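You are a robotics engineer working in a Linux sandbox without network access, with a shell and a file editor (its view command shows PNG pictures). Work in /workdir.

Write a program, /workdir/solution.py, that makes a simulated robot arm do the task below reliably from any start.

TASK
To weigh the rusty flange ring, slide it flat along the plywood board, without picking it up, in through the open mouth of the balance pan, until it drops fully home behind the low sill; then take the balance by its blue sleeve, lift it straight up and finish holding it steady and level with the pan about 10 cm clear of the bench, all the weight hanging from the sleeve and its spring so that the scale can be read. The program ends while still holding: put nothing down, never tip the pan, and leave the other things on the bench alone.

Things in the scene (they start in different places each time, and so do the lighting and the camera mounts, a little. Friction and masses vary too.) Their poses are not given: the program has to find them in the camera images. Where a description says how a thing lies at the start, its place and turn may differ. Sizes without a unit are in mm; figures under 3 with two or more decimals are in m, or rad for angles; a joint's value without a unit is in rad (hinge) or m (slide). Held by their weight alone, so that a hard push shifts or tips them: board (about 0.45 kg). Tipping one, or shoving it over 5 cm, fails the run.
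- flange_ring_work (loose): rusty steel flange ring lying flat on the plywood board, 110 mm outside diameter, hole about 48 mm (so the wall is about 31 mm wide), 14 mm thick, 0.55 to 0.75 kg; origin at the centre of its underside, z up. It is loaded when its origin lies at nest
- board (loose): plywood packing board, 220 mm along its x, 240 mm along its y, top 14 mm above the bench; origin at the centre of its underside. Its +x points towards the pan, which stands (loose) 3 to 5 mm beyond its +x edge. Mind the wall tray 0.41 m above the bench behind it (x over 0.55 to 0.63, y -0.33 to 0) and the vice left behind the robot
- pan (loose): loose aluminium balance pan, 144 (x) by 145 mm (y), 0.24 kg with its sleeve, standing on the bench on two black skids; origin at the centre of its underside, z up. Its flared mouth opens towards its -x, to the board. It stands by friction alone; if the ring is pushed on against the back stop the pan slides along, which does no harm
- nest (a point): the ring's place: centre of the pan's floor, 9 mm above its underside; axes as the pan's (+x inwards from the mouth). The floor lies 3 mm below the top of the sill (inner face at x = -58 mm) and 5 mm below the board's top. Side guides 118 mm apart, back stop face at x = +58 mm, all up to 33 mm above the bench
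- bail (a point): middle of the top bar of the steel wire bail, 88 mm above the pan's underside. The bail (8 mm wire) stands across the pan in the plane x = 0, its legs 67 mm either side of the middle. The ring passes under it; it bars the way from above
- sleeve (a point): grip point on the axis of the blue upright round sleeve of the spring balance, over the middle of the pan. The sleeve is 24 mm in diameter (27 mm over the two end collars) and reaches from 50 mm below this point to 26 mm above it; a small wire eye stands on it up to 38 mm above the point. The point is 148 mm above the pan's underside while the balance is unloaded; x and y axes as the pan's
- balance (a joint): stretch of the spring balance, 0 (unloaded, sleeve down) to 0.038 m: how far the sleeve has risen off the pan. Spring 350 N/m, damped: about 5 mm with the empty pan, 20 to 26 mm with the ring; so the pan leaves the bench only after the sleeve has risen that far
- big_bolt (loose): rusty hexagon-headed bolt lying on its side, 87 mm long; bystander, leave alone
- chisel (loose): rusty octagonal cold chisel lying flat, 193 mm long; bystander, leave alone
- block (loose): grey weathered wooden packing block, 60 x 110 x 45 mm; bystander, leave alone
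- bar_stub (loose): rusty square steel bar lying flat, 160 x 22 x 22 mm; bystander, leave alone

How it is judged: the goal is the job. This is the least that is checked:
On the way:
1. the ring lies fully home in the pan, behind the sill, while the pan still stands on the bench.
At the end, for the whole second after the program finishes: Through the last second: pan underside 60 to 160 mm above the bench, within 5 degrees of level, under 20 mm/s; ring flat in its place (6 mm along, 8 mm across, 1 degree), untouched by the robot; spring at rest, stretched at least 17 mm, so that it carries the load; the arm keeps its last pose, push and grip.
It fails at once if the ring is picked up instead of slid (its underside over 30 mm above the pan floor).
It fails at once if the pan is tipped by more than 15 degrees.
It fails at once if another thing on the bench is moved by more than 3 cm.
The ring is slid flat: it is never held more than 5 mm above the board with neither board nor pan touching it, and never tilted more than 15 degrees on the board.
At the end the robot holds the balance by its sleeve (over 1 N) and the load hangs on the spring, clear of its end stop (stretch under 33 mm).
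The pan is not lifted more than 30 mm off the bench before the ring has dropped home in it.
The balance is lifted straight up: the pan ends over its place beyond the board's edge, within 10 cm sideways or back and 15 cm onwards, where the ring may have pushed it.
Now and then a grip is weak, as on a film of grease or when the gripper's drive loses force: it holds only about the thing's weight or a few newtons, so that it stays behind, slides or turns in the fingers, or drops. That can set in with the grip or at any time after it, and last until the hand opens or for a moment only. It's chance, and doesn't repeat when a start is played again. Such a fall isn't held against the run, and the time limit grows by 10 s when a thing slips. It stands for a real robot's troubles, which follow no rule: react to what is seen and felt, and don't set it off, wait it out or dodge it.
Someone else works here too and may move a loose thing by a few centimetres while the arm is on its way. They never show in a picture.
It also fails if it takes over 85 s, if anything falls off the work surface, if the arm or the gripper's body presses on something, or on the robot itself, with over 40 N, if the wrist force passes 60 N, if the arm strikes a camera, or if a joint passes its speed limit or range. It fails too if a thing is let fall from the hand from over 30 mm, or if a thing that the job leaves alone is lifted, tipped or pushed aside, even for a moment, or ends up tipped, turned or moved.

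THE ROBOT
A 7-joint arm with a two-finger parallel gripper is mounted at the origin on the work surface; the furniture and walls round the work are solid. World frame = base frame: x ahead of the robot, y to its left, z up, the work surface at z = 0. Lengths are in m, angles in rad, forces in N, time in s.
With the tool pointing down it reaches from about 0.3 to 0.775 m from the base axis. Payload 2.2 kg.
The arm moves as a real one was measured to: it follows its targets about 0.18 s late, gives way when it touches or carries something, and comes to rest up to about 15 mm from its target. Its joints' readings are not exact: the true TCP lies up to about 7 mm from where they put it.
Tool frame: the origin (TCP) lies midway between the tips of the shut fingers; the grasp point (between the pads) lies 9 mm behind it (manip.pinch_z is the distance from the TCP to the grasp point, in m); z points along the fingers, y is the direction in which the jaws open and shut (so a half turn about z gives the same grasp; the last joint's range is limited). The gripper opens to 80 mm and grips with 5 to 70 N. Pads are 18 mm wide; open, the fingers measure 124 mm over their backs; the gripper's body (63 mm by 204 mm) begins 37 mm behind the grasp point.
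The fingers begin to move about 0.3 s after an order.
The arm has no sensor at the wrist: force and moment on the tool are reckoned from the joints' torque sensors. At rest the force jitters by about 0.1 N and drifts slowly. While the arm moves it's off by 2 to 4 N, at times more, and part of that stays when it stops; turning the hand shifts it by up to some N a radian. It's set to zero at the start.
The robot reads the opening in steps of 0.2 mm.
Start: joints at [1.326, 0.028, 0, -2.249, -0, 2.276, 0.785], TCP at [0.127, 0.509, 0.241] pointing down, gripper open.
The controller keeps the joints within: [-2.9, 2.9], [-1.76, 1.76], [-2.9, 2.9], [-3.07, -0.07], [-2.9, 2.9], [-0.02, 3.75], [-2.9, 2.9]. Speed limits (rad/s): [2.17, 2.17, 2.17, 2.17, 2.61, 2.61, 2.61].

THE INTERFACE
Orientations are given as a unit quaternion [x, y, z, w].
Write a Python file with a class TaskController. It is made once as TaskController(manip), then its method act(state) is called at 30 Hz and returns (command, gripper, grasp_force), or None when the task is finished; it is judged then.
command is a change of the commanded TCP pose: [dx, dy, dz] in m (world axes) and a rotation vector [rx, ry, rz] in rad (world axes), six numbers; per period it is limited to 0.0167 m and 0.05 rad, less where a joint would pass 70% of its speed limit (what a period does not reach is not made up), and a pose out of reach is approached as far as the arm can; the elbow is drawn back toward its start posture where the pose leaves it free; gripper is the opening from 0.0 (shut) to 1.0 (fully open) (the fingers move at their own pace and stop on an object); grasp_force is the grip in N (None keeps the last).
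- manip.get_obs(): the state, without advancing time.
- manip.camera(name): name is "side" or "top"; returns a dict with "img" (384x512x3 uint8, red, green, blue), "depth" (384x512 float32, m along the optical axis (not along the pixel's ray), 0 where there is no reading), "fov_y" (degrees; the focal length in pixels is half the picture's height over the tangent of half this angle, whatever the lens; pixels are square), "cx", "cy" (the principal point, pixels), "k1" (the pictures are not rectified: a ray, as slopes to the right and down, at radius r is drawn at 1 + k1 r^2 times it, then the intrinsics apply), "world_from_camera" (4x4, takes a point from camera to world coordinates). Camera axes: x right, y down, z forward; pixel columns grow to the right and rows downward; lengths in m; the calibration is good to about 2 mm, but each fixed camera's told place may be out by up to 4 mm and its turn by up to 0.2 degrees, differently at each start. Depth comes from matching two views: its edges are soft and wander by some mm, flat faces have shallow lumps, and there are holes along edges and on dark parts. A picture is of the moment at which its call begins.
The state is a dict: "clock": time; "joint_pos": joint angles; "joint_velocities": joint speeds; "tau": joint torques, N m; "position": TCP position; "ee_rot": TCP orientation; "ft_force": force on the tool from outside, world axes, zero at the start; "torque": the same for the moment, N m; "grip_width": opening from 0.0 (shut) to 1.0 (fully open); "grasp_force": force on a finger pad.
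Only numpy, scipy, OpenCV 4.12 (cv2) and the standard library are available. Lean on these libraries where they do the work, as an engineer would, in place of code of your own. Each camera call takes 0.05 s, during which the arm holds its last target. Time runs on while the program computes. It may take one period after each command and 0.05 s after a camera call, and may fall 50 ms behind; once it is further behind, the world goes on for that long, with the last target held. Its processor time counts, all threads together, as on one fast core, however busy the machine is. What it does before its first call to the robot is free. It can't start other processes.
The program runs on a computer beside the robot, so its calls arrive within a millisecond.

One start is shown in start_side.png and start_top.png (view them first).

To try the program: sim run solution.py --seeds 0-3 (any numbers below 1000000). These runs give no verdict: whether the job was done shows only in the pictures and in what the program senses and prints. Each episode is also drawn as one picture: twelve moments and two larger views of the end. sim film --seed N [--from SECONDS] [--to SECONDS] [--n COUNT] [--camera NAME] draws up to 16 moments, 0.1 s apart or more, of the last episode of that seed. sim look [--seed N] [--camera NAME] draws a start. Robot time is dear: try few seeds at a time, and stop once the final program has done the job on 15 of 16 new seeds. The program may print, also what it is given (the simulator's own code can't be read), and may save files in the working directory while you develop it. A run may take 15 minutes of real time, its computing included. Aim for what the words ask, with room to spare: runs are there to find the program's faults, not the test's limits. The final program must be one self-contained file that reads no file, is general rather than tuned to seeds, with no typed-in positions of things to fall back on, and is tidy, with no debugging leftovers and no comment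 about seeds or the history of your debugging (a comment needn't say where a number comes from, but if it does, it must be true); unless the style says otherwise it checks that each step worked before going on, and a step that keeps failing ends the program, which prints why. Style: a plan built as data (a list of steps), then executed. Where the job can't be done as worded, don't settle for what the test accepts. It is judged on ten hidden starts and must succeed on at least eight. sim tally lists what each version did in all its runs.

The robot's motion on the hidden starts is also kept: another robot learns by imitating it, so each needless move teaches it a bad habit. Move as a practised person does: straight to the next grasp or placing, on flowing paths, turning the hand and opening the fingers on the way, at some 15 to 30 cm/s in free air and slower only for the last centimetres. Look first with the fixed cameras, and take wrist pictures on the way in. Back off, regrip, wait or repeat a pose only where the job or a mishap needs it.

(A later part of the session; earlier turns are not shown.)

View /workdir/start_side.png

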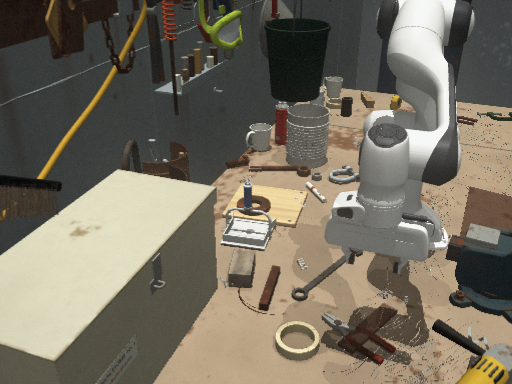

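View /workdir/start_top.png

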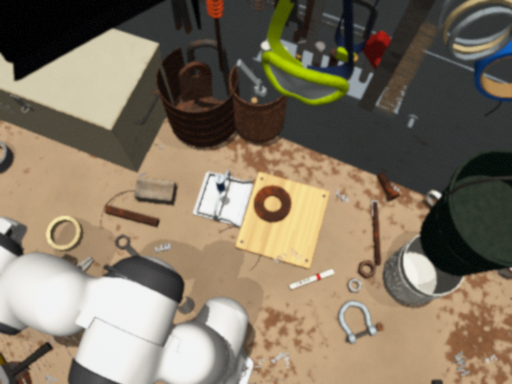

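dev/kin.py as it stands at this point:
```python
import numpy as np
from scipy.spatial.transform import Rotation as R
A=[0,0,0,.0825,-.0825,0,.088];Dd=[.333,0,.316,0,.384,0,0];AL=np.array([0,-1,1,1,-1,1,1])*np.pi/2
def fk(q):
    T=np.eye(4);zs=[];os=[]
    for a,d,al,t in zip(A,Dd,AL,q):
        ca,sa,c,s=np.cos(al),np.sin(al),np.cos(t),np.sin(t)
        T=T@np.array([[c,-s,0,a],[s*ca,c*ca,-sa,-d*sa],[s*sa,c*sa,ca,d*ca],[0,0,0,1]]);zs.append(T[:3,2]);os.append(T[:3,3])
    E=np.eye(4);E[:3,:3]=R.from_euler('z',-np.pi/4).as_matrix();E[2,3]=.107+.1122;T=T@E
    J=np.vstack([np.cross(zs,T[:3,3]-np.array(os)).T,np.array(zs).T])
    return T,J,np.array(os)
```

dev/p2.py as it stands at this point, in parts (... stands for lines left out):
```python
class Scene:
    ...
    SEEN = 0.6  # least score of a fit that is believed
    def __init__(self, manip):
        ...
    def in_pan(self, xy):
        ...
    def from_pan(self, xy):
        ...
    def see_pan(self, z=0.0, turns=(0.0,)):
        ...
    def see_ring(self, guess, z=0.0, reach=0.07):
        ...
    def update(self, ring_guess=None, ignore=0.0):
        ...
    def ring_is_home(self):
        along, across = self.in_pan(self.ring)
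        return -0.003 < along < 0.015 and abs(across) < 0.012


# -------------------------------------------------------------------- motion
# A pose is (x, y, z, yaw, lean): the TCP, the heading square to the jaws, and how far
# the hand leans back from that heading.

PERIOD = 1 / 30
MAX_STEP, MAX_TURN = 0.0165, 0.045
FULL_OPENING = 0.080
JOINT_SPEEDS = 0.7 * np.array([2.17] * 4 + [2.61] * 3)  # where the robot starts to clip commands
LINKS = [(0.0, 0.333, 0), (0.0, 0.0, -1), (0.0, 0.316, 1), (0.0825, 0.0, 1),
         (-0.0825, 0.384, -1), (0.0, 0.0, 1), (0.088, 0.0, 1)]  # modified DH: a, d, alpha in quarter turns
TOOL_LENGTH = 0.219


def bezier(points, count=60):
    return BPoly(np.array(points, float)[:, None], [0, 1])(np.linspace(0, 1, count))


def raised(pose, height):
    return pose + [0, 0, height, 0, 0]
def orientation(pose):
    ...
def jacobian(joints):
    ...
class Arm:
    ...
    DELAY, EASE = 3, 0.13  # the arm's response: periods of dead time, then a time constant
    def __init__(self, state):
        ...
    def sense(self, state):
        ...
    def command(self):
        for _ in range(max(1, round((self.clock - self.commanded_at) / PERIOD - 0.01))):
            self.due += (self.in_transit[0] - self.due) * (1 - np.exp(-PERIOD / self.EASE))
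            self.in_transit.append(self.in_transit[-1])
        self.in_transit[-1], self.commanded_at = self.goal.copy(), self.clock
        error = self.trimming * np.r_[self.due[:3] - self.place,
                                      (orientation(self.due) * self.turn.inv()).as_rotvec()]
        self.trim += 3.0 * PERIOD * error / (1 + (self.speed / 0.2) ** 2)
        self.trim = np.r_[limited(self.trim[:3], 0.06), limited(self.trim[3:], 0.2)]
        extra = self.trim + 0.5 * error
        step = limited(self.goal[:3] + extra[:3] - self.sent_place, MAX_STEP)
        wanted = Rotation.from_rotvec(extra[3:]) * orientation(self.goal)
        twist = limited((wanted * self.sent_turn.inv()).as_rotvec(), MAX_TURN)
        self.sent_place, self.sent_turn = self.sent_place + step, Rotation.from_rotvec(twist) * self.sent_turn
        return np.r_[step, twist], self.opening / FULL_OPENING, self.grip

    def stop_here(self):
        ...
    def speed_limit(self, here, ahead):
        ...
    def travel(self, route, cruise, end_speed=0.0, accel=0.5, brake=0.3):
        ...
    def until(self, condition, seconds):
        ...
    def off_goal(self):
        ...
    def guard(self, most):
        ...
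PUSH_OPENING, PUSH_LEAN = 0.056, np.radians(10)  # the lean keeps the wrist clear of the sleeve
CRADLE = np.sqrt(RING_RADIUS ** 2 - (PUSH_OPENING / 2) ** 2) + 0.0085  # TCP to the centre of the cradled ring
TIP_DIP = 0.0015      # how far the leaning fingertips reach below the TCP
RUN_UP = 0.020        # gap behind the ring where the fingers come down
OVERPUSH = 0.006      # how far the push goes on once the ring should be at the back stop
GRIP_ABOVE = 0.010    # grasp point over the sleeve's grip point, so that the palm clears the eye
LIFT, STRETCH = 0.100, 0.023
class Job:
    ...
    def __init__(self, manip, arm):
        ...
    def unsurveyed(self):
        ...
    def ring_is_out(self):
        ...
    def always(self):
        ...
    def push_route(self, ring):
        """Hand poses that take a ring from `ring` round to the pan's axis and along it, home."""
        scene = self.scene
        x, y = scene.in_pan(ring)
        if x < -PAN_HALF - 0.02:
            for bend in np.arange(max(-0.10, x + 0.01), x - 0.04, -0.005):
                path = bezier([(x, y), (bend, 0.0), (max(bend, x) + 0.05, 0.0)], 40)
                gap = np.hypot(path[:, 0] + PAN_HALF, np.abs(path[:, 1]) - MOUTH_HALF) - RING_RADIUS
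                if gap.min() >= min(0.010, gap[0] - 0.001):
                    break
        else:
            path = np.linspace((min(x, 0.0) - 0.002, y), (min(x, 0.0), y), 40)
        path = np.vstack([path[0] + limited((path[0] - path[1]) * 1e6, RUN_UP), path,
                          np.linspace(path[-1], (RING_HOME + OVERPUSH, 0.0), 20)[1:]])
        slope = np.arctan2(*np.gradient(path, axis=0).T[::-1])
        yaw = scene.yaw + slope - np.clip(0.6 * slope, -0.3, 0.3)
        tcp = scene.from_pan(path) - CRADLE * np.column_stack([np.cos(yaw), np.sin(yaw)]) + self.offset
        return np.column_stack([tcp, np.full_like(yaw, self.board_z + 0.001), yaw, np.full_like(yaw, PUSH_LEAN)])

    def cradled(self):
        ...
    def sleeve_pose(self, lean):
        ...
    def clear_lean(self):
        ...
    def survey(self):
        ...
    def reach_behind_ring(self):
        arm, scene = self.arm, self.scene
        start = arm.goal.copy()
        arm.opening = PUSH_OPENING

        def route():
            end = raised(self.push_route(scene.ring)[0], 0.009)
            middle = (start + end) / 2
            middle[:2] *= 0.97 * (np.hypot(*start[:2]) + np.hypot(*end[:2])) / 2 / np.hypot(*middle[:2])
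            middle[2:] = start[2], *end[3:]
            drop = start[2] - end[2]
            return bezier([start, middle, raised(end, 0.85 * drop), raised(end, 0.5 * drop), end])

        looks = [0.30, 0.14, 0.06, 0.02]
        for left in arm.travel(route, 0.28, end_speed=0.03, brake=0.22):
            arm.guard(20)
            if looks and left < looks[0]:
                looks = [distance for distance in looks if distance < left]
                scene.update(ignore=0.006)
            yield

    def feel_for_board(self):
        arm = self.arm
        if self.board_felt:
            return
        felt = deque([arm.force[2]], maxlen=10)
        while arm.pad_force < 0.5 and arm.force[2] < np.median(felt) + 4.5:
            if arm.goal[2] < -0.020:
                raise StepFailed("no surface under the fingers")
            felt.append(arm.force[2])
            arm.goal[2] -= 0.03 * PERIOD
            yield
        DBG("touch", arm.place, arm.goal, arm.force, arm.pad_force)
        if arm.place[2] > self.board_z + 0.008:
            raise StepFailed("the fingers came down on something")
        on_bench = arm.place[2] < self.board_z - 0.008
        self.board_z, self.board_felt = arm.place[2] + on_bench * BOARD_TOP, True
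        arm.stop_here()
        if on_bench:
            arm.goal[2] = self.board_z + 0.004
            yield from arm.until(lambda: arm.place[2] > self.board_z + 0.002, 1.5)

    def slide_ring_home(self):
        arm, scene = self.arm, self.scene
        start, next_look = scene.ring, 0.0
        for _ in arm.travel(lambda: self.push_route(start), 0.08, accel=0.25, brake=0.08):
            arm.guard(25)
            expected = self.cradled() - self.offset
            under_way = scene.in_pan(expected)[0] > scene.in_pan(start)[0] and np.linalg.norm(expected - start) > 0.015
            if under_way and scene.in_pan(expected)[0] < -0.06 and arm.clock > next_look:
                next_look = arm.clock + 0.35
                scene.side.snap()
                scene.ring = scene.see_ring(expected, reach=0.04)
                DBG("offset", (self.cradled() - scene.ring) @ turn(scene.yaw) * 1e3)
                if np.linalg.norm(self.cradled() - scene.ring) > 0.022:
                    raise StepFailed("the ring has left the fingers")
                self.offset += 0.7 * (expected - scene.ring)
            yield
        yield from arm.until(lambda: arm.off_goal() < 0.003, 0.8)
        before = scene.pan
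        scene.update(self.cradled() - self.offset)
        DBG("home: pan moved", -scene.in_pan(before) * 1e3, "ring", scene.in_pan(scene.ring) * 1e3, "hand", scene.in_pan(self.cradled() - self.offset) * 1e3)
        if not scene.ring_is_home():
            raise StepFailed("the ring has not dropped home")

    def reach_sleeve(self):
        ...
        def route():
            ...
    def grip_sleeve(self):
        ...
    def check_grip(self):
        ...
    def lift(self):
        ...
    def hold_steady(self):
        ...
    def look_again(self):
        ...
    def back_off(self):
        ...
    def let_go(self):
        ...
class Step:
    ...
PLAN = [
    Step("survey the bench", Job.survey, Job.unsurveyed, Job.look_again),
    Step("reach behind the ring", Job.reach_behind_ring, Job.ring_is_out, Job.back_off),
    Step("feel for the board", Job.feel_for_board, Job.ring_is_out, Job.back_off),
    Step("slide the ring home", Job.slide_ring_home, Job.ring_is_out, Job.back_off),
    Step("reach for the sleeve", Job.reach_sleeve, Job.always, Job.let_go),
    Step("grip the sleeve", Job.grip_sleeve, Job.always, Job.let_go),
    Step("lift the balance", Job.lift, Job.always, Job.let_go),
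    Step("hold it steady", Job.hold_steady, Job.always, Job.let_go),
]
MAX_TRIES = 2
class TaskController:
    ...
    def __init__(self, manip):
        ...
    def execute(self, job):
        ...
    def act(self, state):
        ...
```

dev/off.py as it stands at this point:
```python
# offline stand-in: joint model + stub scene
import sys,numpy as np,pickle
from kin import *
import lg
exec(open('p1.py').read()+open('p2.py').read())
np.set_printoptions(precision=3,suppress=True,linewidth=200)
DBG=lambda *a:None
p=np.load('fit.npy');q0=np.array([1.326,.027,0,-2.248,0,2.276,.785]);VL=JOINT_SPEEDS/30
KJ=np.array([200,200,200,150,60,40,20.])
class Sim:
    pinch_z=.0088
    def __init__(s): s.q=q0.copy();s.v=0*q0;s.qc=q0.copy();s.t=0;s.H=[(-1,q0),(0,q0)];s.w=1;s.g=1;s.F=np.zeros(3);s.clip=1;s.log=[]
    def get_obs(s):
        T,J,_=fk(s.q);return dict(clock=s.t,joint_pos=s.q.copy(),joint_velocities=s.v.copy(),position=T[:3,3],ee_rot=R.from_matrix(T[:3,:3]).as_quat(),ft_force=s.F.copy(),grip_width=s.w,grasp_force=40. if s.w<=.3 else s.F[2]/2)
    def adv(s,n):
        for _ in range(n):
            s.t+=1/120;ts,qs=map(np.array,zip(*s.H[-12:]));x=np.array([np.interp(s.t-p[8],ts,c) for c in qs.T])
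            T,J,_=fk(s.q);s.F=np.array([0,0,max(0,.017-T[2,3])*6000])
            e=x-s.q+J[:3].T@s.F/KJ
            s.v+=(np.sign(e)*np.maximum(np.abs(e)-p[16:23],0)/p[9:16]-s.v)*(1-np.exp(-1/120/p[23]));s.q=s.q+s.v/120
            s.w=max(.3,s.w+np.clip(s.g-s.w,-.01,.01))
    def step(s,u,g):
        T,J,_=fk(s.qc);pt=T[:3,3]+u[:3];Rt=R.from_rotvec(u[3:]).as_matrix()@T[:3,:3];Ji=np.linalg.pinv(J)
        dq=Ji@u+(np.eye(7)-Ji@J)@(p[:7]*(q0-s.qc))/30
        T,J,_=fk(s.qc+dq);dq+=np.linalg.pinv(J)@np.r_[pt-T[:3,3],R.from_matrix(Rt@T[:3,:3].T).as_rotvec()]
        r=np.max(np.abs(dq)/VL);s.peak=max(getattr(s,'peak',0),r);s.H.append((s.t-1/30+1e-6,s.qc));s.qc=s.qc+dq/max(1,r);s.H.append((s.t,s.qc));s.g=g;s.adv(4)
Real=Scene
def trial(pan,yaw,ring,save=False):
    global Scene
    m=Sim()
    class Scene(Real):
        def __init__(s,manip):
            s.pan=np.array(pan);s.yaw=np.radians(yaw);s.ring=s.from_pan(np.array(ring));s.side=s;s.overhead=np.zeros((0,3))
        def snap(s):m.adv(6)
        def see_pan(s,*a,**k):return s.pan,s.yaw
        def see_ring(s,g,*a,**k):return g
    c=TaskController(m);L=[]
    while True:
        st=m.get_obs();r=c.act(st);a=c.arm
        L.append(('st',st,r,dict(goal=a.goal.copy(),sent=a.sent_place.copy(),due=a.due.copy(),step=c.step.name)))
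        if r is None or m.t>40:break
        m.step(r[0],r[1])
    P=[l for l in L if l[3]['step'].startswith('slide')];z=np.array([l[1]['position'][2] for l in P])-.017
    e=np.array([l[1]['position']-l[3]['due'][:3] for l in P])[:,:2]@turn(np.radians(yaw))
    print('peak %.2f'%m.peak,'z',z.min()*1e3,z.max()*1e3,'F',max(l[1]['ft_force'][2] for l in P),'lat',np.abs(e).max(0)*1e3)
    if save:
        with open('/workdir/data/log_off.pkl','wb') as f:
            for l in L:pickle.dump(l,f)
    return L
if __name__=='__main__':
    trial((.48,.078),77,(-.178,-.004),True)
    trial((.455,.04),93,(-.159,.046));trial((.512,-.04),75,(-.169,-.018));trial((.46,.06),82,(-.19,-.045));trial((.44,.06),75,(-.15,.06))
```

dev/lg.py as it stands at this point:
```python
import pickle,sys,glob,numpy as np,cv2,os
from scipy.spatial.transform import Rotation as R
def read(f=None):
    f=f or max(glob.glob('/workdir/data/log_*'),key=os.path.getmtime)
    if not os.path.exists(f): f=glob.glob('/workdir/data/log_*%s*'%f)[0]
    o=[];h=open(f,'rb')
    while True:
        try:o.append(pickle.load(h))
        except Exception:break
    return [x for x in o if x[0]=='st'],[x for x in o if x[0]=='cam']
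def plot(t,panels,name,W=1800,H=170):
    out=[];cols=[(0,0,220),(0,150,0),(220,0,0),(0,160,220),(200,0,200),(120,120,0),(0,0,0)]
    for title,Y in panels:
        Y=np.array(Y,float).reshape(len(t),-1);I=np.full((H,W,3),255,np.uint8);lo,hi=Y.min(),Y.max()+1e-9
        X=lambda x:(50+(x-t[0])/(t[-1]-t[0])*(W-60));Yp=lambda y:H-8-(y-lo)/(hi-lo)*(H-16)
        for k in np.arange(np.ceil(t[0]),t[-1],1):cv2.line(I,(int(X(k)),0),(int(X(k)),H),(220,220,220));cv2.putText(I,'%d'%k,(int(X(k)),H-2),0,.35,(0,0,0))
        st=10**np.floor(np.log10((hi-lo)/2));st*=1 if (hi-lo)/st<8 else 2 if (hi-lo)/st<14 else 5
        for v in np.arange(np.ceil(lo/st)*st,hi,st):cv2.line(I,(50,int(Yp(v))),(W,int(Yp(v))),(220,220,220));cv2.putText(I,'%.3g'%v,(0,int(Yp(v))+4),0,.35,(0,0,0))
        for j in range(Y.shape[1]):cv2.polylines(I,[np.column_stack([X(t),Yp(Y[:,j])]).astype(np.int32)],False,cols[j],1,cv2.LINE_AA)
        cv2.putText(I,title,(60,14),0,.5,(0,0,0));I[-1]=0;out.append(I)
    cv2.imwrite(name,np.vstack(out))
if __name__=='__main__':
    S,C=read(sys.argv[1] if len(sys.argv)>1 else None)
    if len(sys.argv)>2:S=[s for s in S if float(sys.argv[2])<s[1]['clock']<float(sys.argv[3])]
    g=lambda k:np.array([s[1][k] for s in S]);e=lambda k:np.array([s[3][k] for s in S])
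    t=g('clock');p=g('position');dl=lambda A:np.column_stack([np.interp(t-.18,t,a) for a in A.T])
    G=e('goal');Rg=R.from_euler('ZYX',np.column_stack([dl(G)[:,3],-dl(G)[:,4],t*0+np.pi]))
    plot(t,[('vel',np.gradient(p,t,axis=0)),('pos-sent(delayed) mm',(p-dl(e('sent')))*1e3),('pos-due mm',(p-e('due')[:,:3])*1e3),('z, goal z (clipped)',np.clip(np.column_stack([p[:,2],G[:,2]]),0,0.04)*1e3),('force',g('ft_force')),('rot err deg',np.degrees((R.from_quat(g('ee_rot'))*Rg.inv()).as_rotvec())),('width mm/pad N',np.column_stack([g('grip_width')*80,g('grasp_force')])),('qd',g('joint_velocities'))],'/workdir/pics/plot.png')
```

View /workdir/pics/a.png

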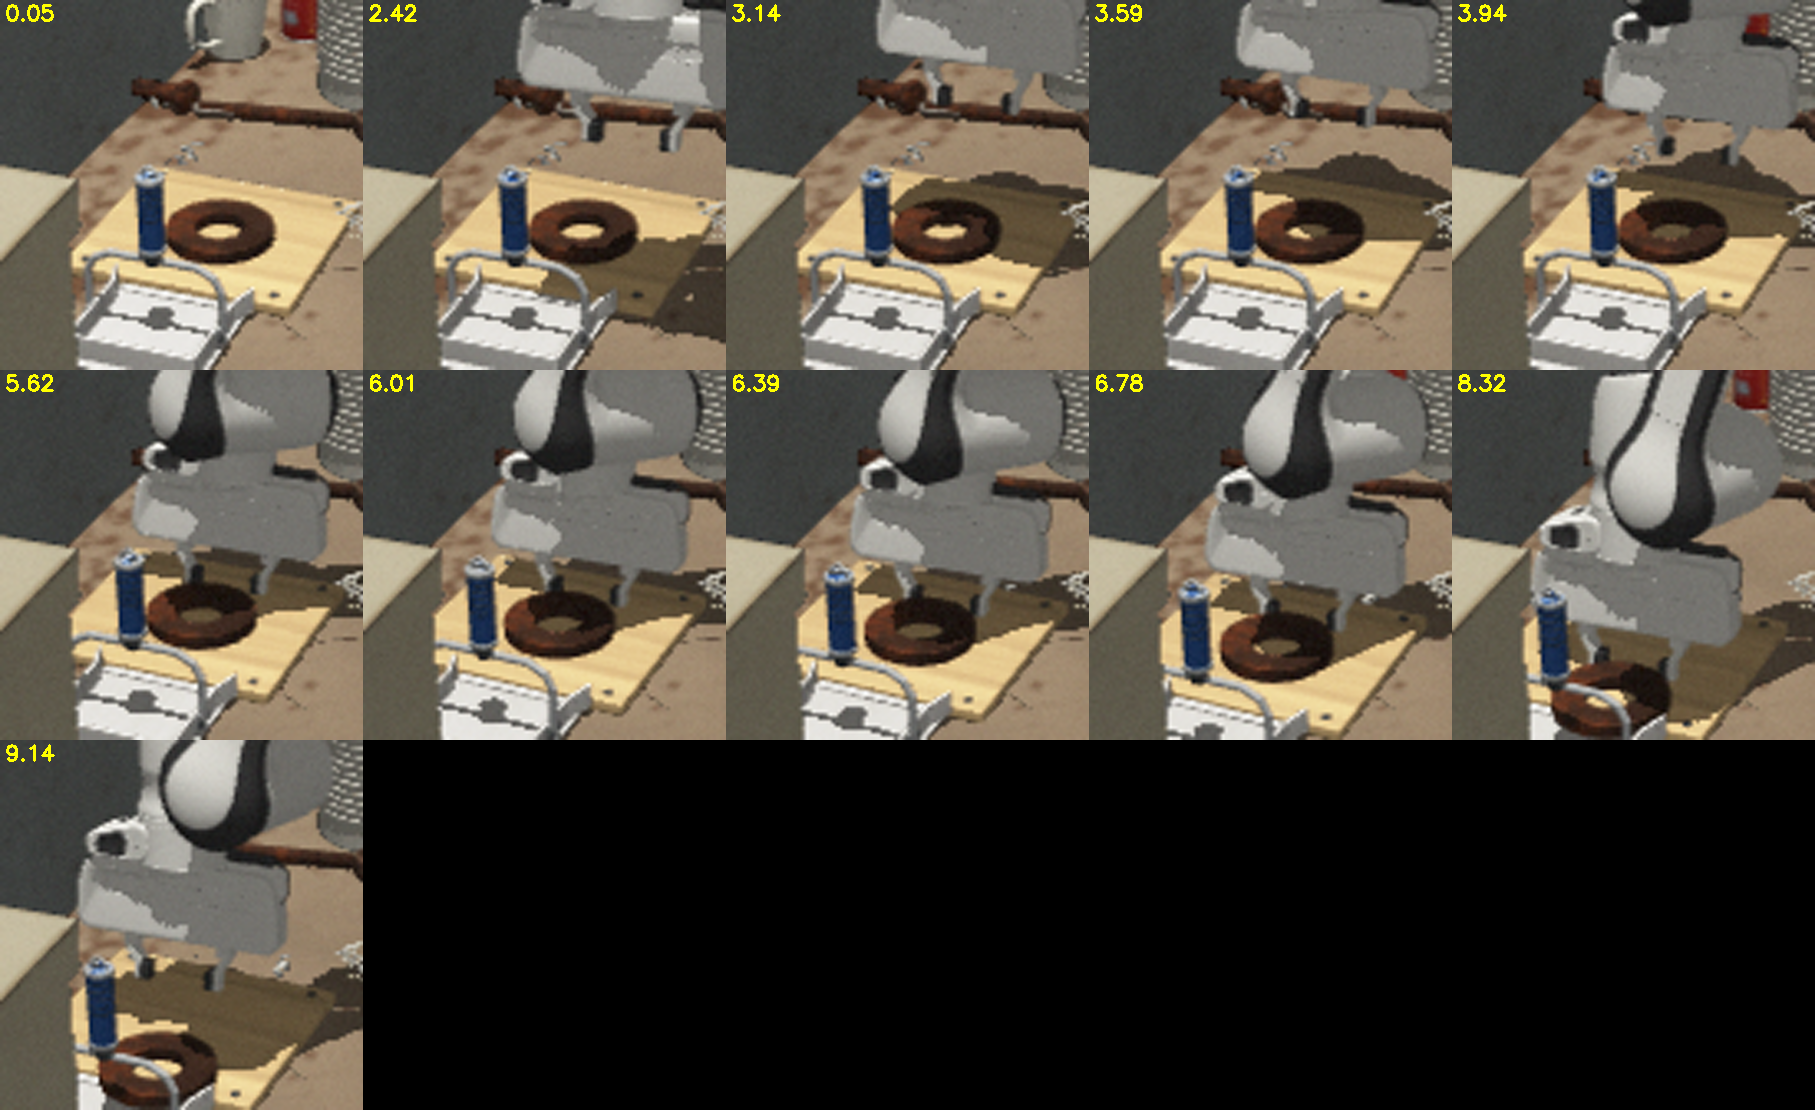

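```bash
cd /workdir/dev; cat > a2.py <<'E'
from lg import *;from kin import fk
from scipy.optimize import least_squares
np.set_printoptions(precision=4,suppress=True,linewidth=200)
S,C=read('222263')
S=[s for s in S if s[2] is not None]
t=np.array([s[1]['clock'] for s in S]);Q=np.array([s[1]['joint_pos'] for s in S]);U=np.array([s[2][0] for s in S])
tc=np.r_[t[1:]-1/30,t[-1]]   # when each command took effect
F=np.array([s[1]['ft_force']-[-1.3,1,.8] if s[1]['grasp_force']>0 else np.zeros(3) for s in S]);TQ=np.array([fk(q)[1][:3].T@f for q,f in zip(Q,F)])
q0=Q[0]
def ik(w,lam):
    q=q0.copy();out=[]
    for u in U:
        T,J,_=fk(q);pt=T[:3,3]+u[:3];Rt=R.from_rotvec(u[3:]).as_matrix()@T[:3,:3]
        Ji=np.linalg.pinv(J);n=(np.eye(7)-Ji@J)@(w*(q0-q))/30
        dq=Ji@u+n
        T,J,_=fk(q+dq);dq+=np.linalg.pinv(J)@np.r_[pt-T[:3,3],R.from_matrix(Rt@T[:3,:3].T).as_rotvec()]
        q=q+dq;out.append(q)
    return np.array(out)
tt=np.arange(t[0],t[-1],1/120);TT=np.column_stack([np.interp(tt,t,c) for c in TQ.T])
def dyn(QC,d,tau,f,t2,c):
    ts=np.column_stack([tc,tc+1/30-1e-6]).ravel();qs=np.stack([np.vstack([q0,QC[:-1]]),QC],1).reshape(-1,7)
    X=np.column_stack([np.interp(tt-d,ts,k) for k in qs.T])+TT*c;q=q0.copy();v=0*q;o=[];a=1-np.exp(-1/120/t2)
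    for x in X:
        v=v+((x-q)/tau-v)*a;v=np.sign(v)*np.maximum(np.abs(v)-a*f/tau,0);q=q+v/120;o.append(q)
    return np.column_stack([np.interp(t,tt+1/120,k) for k in np.array(o).T])
cache={}
def res(p):
    k=tuple(p[:8])
    if k not in cache: cache[k]=ik(p[:7],p[7])
    return (dyn(cache[k],p[8],p[9:16],p[16:23],p[23:30],p[30:37])-Q).ravel()
p=np.r_[.05,.05,.6,.05,.5,.05,.05,1,.05,[.12]*7,[.008]*7,[.04]*7,[.004]*4,[.01]*3];p0=p.copy()
r=least_squares(lambda p:np.r_[res(p),1e-3*(p-p0)/p0],p,bounds=(0,10),x_scale=np.abs(p),max_nfev=30,diff_step=1e-3)
p=r.x;print(p[:8],p[8],p[9:16],p[16:23],p[23:30],1/p[30:37],res(p).reshape(-1,7).std(0),sep='\n')
QC=ik(p[:7],p[7]);np.save('fit2.npy',p)
Qm=Q+res(p).reshape(-1,7)
plot(t,[('res',res(p).reshape(-1,7)),('res mm',[1e3*(fk(a)[0]-fk(b)[0])[:3,3] for a,b in zip(Qm,Q)]),('qc-q',QC-Q)],'../pics/plot.png',H=300)
E
OMP_NUM_THREADS=1 python3 a2.py; python3 - <<'E'
import sys;sys.path.insert(0,'/workdir/dev')
from lg import *
S,C=read('222263')
for s in S:
    st=s[1]
    if 4.7<st['clock']<5.1 or 7<st['clock']<8.7: print('%.2f z %.2f sent %.1f pad %.2f'%(st['clock'],st['position'][2]*1e3,s[3]['sent'][2]*1e3,st['grasp_force']),st['ft_force'].round(1))
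E
```

View /workdir/pics/plot.png

```text
[0.     1.1557 0.6661 0.1661 0.1384 0.     0.1583 1.    ]
0.025158896320674435
[0.156  0.1972 0.1702 0.2297 0.1829 0.183  0.1705]
[0.0068 0.028  0.0001 0.0221 0.0155 0.0104 0.0306]
[0.0009 0.0801 0.0195 0.0494 0.0241 0.0478 0.0011]
[3.8659e+09 2.1913e+02 1.6764e+02 2.1766e+02 1.7299e+02 2.1047e+02 1.0000e+02]
[0.008  0.0061 0.0055 0.0044 0.0068 0.009  0.0082]
4.72 z 20.06 sent 9.0 pad 0.00 [-2.   1.   1.9]
4.76 z 19.10 sent 7.8 pad 0.00 [-0.7  0.1  0.3]
4.79 z 18.11 sent 6.7 pad 0.00 [-2.3  0.5  0.6]
4.83 z 17.17 sent 14.1 pad 4.63 [-3.5  1.2  9. ]
4.86 z 16.88 sent 14.4 pad 7.53 [-9.3  2.5 15.5]
4.89 z 16.89 sent 14.5 pad 6.76 [-8.8  3.  13.9]
4.92 z 17.02 sent 14.6 pad 3.82 [-6.3  3.   8.1]
4.96 z 17.08 sent 14.7 pad 3.40 [-6.1  2.2  6.8]
4.99 z 17.07 sent 14.8 pad 3.64 [-6.2  1.5  7.4]
5.03 z 17.06 sent 15.0 pad 3.78 [-7.1  1.3  7.9]
5.06 z 17.04 sent 15.1 pad 4.01 [-6.7  0.8  8.5]
5.09 z 17.05 sent 15.2 pad 3.68 [-6.9  0.2  8. ]
7.03 z 17.54 sent 19.5 pad 2.23 [-1.5 -6.6  0.6]
7.06 z 17.59 sent 19.5 pad 2.08 [-2.5 -4.2  2.5]
7.09 z 17.66 sent 19.5 pad 1.91 [-2.3 -3.   2.4]
7.12 z 17.72 sent 19.5 pad 1.75 [-1.7 -2.5  3.5]
7.16 z 17.80 sent 19.5 pad 1.63 [-0.7 -4.2  2.3]
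7.19 z 17.85 sent 19.5 pad 1.47 [-0.7 -1.9 -0.1]
7.22 z 17.91 sent 19.5 pad 1.42 [-0.6 -3.   0.2]
7.26 z 17.99 sent 19.5 pad 1.24 [-0.6 -2.5 -0.9]
7.29 z 18.09 sent 19.5 pad 1.06 [-1.7 -4.  -0.9]
7.33 z 18.20 sent 19.4 pad 0.95 [-1.5 -3.5 -1.6]
7.36 z 18.32 sent 19.3 pad 0.84 [-1.7 -1.5 -0.9]
7.39 z 18.45 sent 19.2 pad 0.78 [-0.4 -1.4 -1.1]
7.42 z 18.59 sent 19.1 pad 0.77 [-1.2 -1.5 -2.6]
7.46 z 18.74 sent 19.0 pad 0.78 [-0.3 -2.2 -2.1]
7.49 z 18.90 sent 18.9 pad 0.79 [-0.4 -0.2 -0.4]
7.53 z 19.08 sent 18.7 pad 0.79 [ 0.5 -0.3 -0.3]
7.56 z 19.23 sent 18.5 pad 0.80 [-0.5  0.4 -0.2]
7.59 z 19.35 sent 18.3 pad 0.81 [-0.3 -0.  -1.8]
7.62 z 19.42 sent 18.2 pad 0.83 [ 0.  -0.1 -2.2]
7.66 z 19.47 sent 18.0 pad 0.83 [ 0.3 -0.6 -1.5]
7.69 z 19.46 sent 17.9 pad 0.85 [-0.2 -0.5 -1.2]
7.72 z 19.44 sent 17.8 pad 0.89 [-0.5 -0.5 -2.6]
7.76 z 19.43 sent 17.7 pad 0.91 [ 0.1 -0.6 -1.2]
7.79 z 19.42 sent 17.6 pad 0.93 [-0.2  0.  -1.4]
7.83 z 19.43 sent 17.5 pad 0.92 [-1.  -1.9 -0.8]
7.86 z 19.44 sent 17.3 pad 0.92 [ 0.5 -2.   0.3]
7.89 z 19.46 sent 17.2 pad 0.91 [-0.4 -1.5 -0.5]
7.92 z 19.48 sent 17.1 pad 0.91 [-0.2 -2.  -2.3]
7.96 z 19.48 sent 16.9 pad 0.91 [-2.4 -2.4 -0.9]
7.99 z 19.48 sent 16.8 pad 0.92 [-1.8 -2.3 -0.5]
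8.03 z 19.47 sent 16.7 pad 0.92 [-1.7 -1.  -0.1]
8.06 z 19.46 sent 16.5 pad 0.93 [-0.4 -0.8 -0. ]
8.09 z 19.45 sent 16.4 pad 0.95 [-1.   0.1  0.3]
8.12 z 19.44 sent 16.3 pad 0.96 [-1.6 -0.3  0.3]
8.16 z 19.42 sent 16.2 pad 0.98 [-1.2 -1.1 -0.1]
8.19 z 19.40 sent 16.1 pad 1.00 [-1.8 -1.7  0.5]
8.22 z 19.38 sent 16.0 pad 1.02 [-3.3 -1.4  1.7]
8.26 z 19.36 sent 15.9 pad 1.05 [-3.2 -1.9  1.6]
8.29 z 19.35 sent 15.7 pad 1.08 [-3.7 -2.1  2.5]
8.32 z 19.34 sent 17.7 pad 1.10 [-3.8 -2.6  3.2]
8.41 z 19.32 sent 18.2 pad 1.14 [-4.2 -2.1  2.8]
8.44 z 19.32 sent 18.9 pad 1.15 [-4.  -2.3  2.9]
8.47 z 19.36 sent 20.1 pad 1.17 [-3.2 -2.6  2.3]
8.51 z 19.41 sent 21.7 pad 1.08 [-2.7 -1.6  1.9]
8.54 z 19.47 sent 24.0 pad 1.01 [-3.  -1.2  1.8]
8.57 z 19.50 sent 27.1 pad 0.63 [-3.4 -0.5  1.5]
8.61 z 19.54 sent 31.2 pad 0.26 [-2.5 -0.3  1. ]
8.64 z 19.60 sent 36.2 pad 0.01 [-2.1  0.6  1.8]
8.68 z 19.72 sent 41.7 pad 0.00 [-1.6  0.7  0.9]
```

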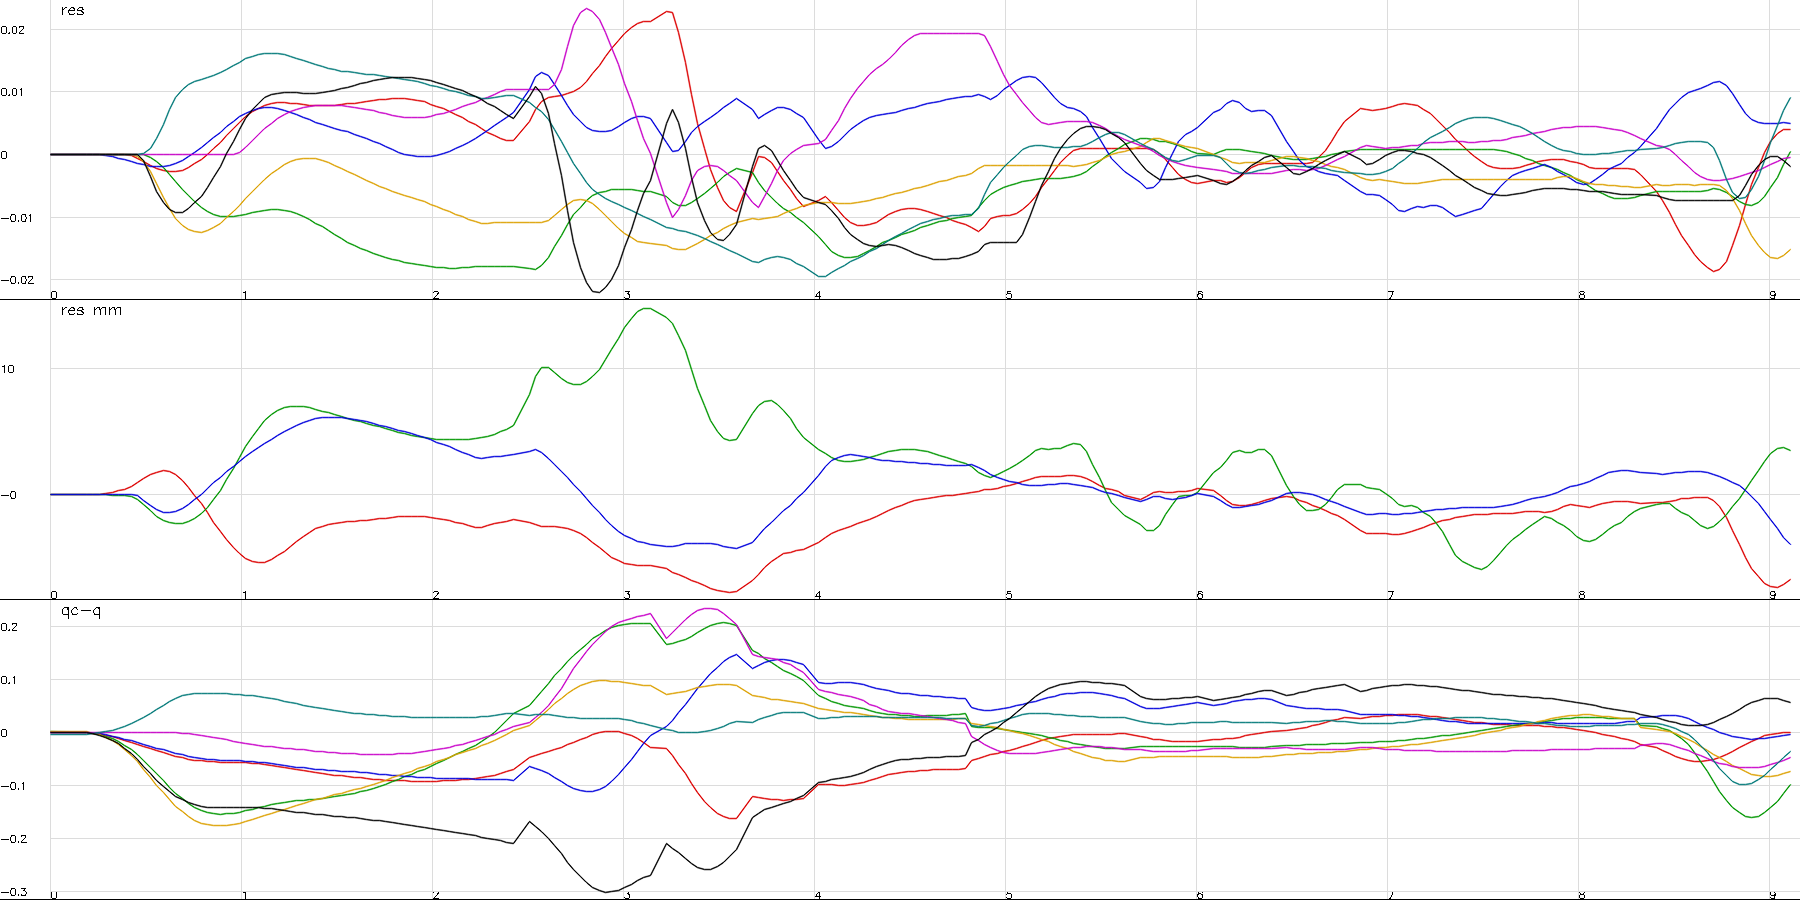

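```bash
cd /workdir/dev; python3 - <<'E'
s=open('p2.py').read()
s=s.replace("self.trim += 3.0 * PERIOD","self.trim += KI * PERIOD").replace("self.trim + 0.5 * error","self.trim + KP * error")
s=s.replace("TOOL_LENGTH = 0.219\n","TOOL_LENGTH = 0.219\nKP, KI = 1.0, 5.0\n")
s=s.replace('''        return np.column_stack([tcp, np.full_like(yaw, self.board_z + 0.001), yaw, np.full_like(yaw, PUSH_LEAN)])''',
'''        height = self.board_z + np.interp(path[:, 0], [-0.06, -0.02], HOVER)
        return np.column_stack([tcp, height, yaw, np.full_like(yaw, PUSH_LEAN)])''')
s=s.replace("RUN_UP = ","HOVER = 0.004, 0.002  # fingertips over the board's level: on the board, and as the ring drops\nRUN_UP = ")
s=s.replace("end = raised(self.push_route(scene.ring)[0], 0.009)","end = raised(self.push_route(scene.ring)[0], 0.0 if self.board_felt else 0.005)")
s=s.replace("end_speed=0.03, brake=0.22","end_speed=0.02, brake=0.22").replace("arm.goal[2] -= 0.03 * PERIOD","arm.goal[2] -= 0.02 * PERIOD")
s=s.replace('''        if on_bench:
            arm.goal[2] = self.board_z + 0.004
            yield from arm.until(lambda: arm.place[2] > self.board_z + 0.002, 1.5)
''','''        arm.goal[2] = self.board_z + HOVER[0]
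        arm.trim[2] += 0.004  # takes up the joints' friction, which changes sides
        if not (yield from arm.until(lambda: arm.place[2] > self.board_z + 0.0005, 2.0)):
            raise StepFailed("the fingers did not come clear of the board")
''')
s=s.replace('''            arm.guard(25)
''','''            arm.guard(25)
            if arm.place[2] < self.board_z + 0.0005:
                arm.trim[2] += 0.02 * PERIOD  # the rubber tips would drag the board along
''')
open('p2.py','w').write(s)
s=open('off.py').read()
s=s.replace("np.load('fit.npy')","np.load('fit2.npy')").replace("[200,200,200,150,60,40,20.]","[250,220,200,220,170,200,100.]")
s=s.replace("s.v+=(np.sign(e)*np.maximum(np.abs(e)-p[16:23],0)/p[9:16]-s.v)*(1-np.exp(-1/120/p[23]));","a=1-np.exp(-1/120/np.maximum(p[23:30],.03));v=s.v+(e/p[9:16]-s.v)*a;s.v=np.sign(v)*np.maximum(np.abs(v)-a*p[16:23]/p[9:16],0);")
s=s.replace("*6000]","*20000]").replace("if __name__=='__main__':","if __name__=='__main__':\n  for KP,KI in eval(sys.argv[1]):\n    print(KP,KI)")
open('off.py','w').write(s)
E
OMP_NUM_THREADS=1 python3 off.py "[(.5,3),(1.5,7),(1.5,4),(1,5)]" | grep -v hangs; python3 lg.py off
```

View /workdir/pics/plot.png

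```text
0.5 3
peak 0.74 z -0.02327805801662086 7.765017899309515 F 0.6458186016952694 lat [2.648 4.652]
peak 0.92 z -0.05003213833960907 11.443756384116362 F 1.1699265518658186 lat [ 3.886 11.442]
peak 0.66 z 0.05796991399316387 6.213409521918775 F 0 lat [3.282 3.287]
peak 0.64 z 0.026312409023052097 6.971211599857738 F 0 lat [2.472 3.994]
peak 1.47 z -0.281514831772231 12.710646509759574 F 5.644855369608404 lat [4.432 7.646]
1.5 7
peak 0.80 z 0.20453193242193912 6.854405006587641 F 0 lat [1.627 4.066]
peak 0.89 z -0.41362068712609557 8.715207971809761 F 8.423412055440782 lat [2.424 7.161]
peak 0.80 z 0.5036949099458538 5.69009914494846 F 0 lat [1.837 2.376]
peak 0.77 z 0.31782784312571477 6.057008965155972 F 0 lat [1.914 2.393]
peak 1.45 z 0.14800856632361803 9.75543409480277 F 0 lat [4.231 4.99 ]
1.5 4
peak 0.79 z 0.05453507774828836 6.809699362154683 F 0 lat [1.696 3.638]
peak 0.91 z 0.22310559524928164 9.406613546132078 F 0 lat [2.578 7.996]
peak 0.79 z 0.21012796566029224 5.967165220255019 F 0 lat [1.99  2.735]
peak 0.77 z 0.1074643785231727 6.381840658224211 F 0 lat [1.745 2.738]
peak 1.55 z -0.16174003254947056 9.332680747891883 F 3.096883085133284 lat [3.887 4.944]
1 5
peak 0.73 z -0.025224741004400975 7.055982238399469 F 0.952640426170881 lat [1.958 4.28 ]
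peak 0.89 z -0.07262479829021895 10.489946968833166 F 1.1460484986983155 lat [2.987 8.604]
peak 0.73 z 0.08291802526881609 5.894188913597068 F 0 lat [2.296 2.759]
peak 0.70 z 0.03231765017457089 6.296982188172887 F 0 lat [1.927 2.84 ]
peak 1.46 z -0.33198297293708656 10.445415778141578 F 6.767146311879857 lat [4.103 5.946]
```

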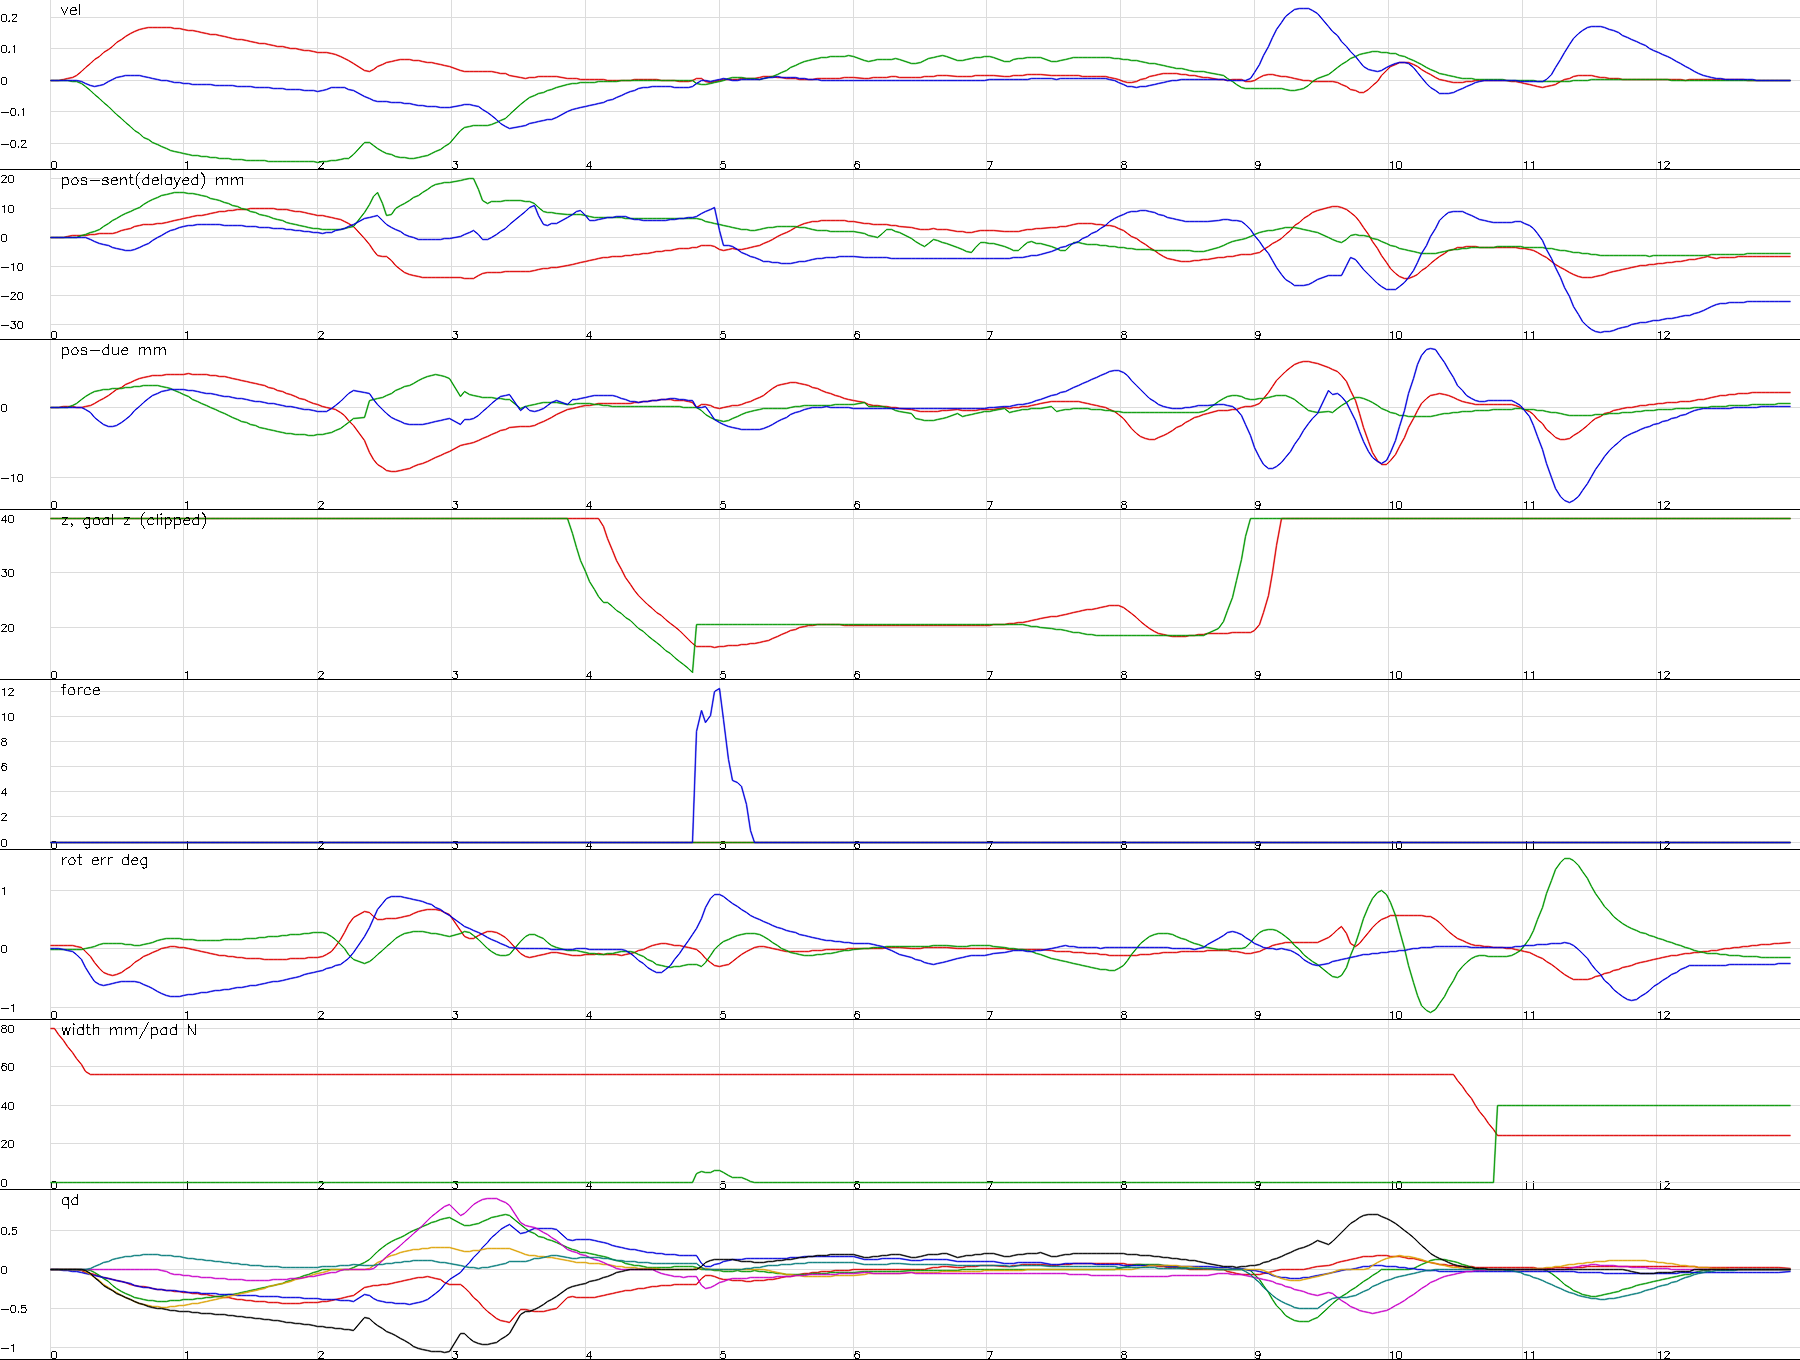

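```bash
cd /workdir/dev; cat > mdl.py <<'E'
import numpy as np
from kin import *
MS=[4.97,.647,3.23,3.59,1.23,1.67,1.47]
def mass(q):
    T,J,o=fk(q);z=J[3:].T
    cs=[o[0],o[1],o[2]-.066*z[2],o[3]+.1*z[4],o[4]-.04*z[4],(o[5]+o[6]*2)/3,o[6]+.09*z[6]];M=np.eye(7)*.1
    for i,(m,c) in enumerate(zip(MS,cs)):
        Jv=np.cross(z,c-o).T;Jw=z.T.copy();Jv[:,i+1:]=0;Jw[:,i+1:]=0;M+=m*Jv.T@Jv+.005*m*Jw.T@Jw
    return M
def mats(P,J,M):
    K=np.diag(P['kq'])+J.T@np.diag(np.repeat(P['kx'],3))@J;D=np.diag(P['dq'])+J.T@np.diag(np.repeat(P['dx'],3))@J
    return K,D,M+np.diag(P['arm'])
def stepv(q,v,x,K,D,M,tq,f,h):
    A=M+h*D+h*h*K;b=M@v+h*(K@(x-q)+tq);v=v.copy()
    for _ in range(4):
        for j in range(7):
            r=b[j]-A[j]@v+A[j,j]*v[j];v[j]=(r-h*f[j] if r>h*f[j] else r+h*f[j] if r<-h*f[j] else 0)/A[j,j]
    return v
P0=dict(w=[.02,.3,.6,.1,.15,.02,.1],d=[.04],kq=[40,30,50,25,35,25,10],kx=[400,15],dq=[8,9,9,8,5,4,2],dx=[37,2],f=[1,1,1,1.2,.8,.4,.5],arm=[.1]*7)
def unpack(p):
    o={};i=0
    for k,v in P0.items():o[k]=p[i:i+len(v)];i+=len(v)
    return o
p0=np.concatenate([np.array(v,float) for v in P0.values()])
E
cat > a5.py <<'E'
from lg import *;from mdl import *
from scipy.optimize import least_squares
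from multiprocessing import Pool
np.set_printoptions(precision=3,suppress=True,linewidth=200)
class Run:
  def __init__(s,name,tmax=99):
    S,C=read(name);S=[x for x in S if x[2] is not None and x[1]['clock']<tmax]
    s.t=t=np.array([x[1]['clock'] for x in S]);s.Q=Q=np.array([x[1]['joint_pos'] for x in S]);s.U=np.array([x[2][0] for x in S])
    s.tc=np.r_[t[1:]-1/30,t[-1]];s.tt=np.arange(t[0],t[-1],1/60)
    F=np.array([x[1]['ft_force']-[-1.3,1,.8] if x[1]['grasp_force']>0 else np.zeros(3) for x in S]);ip=lambda A:np.column_stack([np.interp(s.tt,t,c) for c in A.T])
    s.J=[fk(q)[1] for q in ip(Q)];s.M=[mass(q) for q in ip(Q)];s.TQ=[J[:3].T@f for J,f in zip(s.J,ip(F))];s.c={}
  def ik(s,w):
    if tuple(w) in s.c:return s.c[tuple(w)]
    q0=s.Q[0];q=q0.copy();out=[]
    for u in s.U:
        T,J,_=fk(q);pt=T[:3,3]+u[:3];Rt=R.from_rotvec(u[3:]).as_matrix()@T[:3,:3]
        Ji=np.linalg.pinv(J);dq=Ji@u+(np.eye(7)-Ji@J)@(w*(q0-q))/30
        T,J,_=fk(q+dq);dq+=np.linalg.pinv(J)@np.r_[pt-T[:3,3],R.from_matrix(Rt@T[:3,:3].T).as_rotvec()]
        q=q+dq;out.append(q)
    s.c[tuple(w)]=np.array(out);return s.c[tuple(w)]
  def sim(s,P):
    QC=s.ik(P['w']);q=s.Q[0].copy();v=0*q;o=[]
    ts=np.column_stack([s.tc,s.tc+1/30-1e-6]).ravel();qs=np.stack([np.vstack([q,QC[:-1]]),QC],1).reshape(-1,7)
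    X=np.column_stack([np.interp(s.tt+1/60-P['d'][0],ts,k) for k in qs.T])
    for x,J,M,tq in zip(X,s.J,s.M,s.TQ):
        v=stepv(q,v,x,*mats(P,J,M),tq,P['f'],1/60);q=q+v/60;o.append(q)
    return np.column_stack([np.interp(s.t,s.tt+1/60,k) for k in np.array(o).T])
runs=[Run(n) for n in sys.argv[1:]]
def res(x):return np.concatenate([(r.sim(unpack(p0*np.exp(x)))-r.Q).ravel() for r in runs]+[x*.004])
pool=Pool(4)
def jac(x):
    r=pool.map(res,[x]+list(x+np.eye(len(x))*.01));return (np.array(r[1:])-r[0]).T/.01
x=least_squares(res,0*p0,jac,max_nfev=18).x;P=unpack(p0*np.exp(x));print(P);np.save('fit3.npy',p0*np.exp(x))
r=runs[-1];Qm=r.sim(P);print((Qm-r.Q).std(0))
plot(r.t,[('res',Qm-r.Q),('res mm',[1e3*(fk(a)[0]-fk(b)[0])[:3,3] for a,b in zip(Qm,r.Q)])],'../pics/plot.png',H=300)
E
time OMP_NUM_THREADS=1 python3 a5.py 222263
```

View /workdir/pics/plot.png

```text
{'w': array([0.008, 0.064, 0.846, 0.065, 0.158, 0.022, 0.167]), 'd': array([0.053]), 'kq': array([ 70.702,  45.569,  97.207,   1.701, 116.108, 138.922,  53.413]), 'kx': array([590.148,  28.606]), 'dq': array([13.991,  8.761, 11.081,  5.864, 13.609, 20.843,  8.285]), 'dx': array([32.384, 10.228]), 'f': array([1.72 , 1.775, 3.23 , 0.917, 3.026, 1.482, 1.892]), 'arm': array([0.243, 0.724, 0.04 , 0.024, 0.359, 1.001, 0.254])}
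[0.003 0.003 0.004 0.002 0.002 0.004 0.004]

real	0m15.953s
user	0m49.518s
sys	0m0.231s
```

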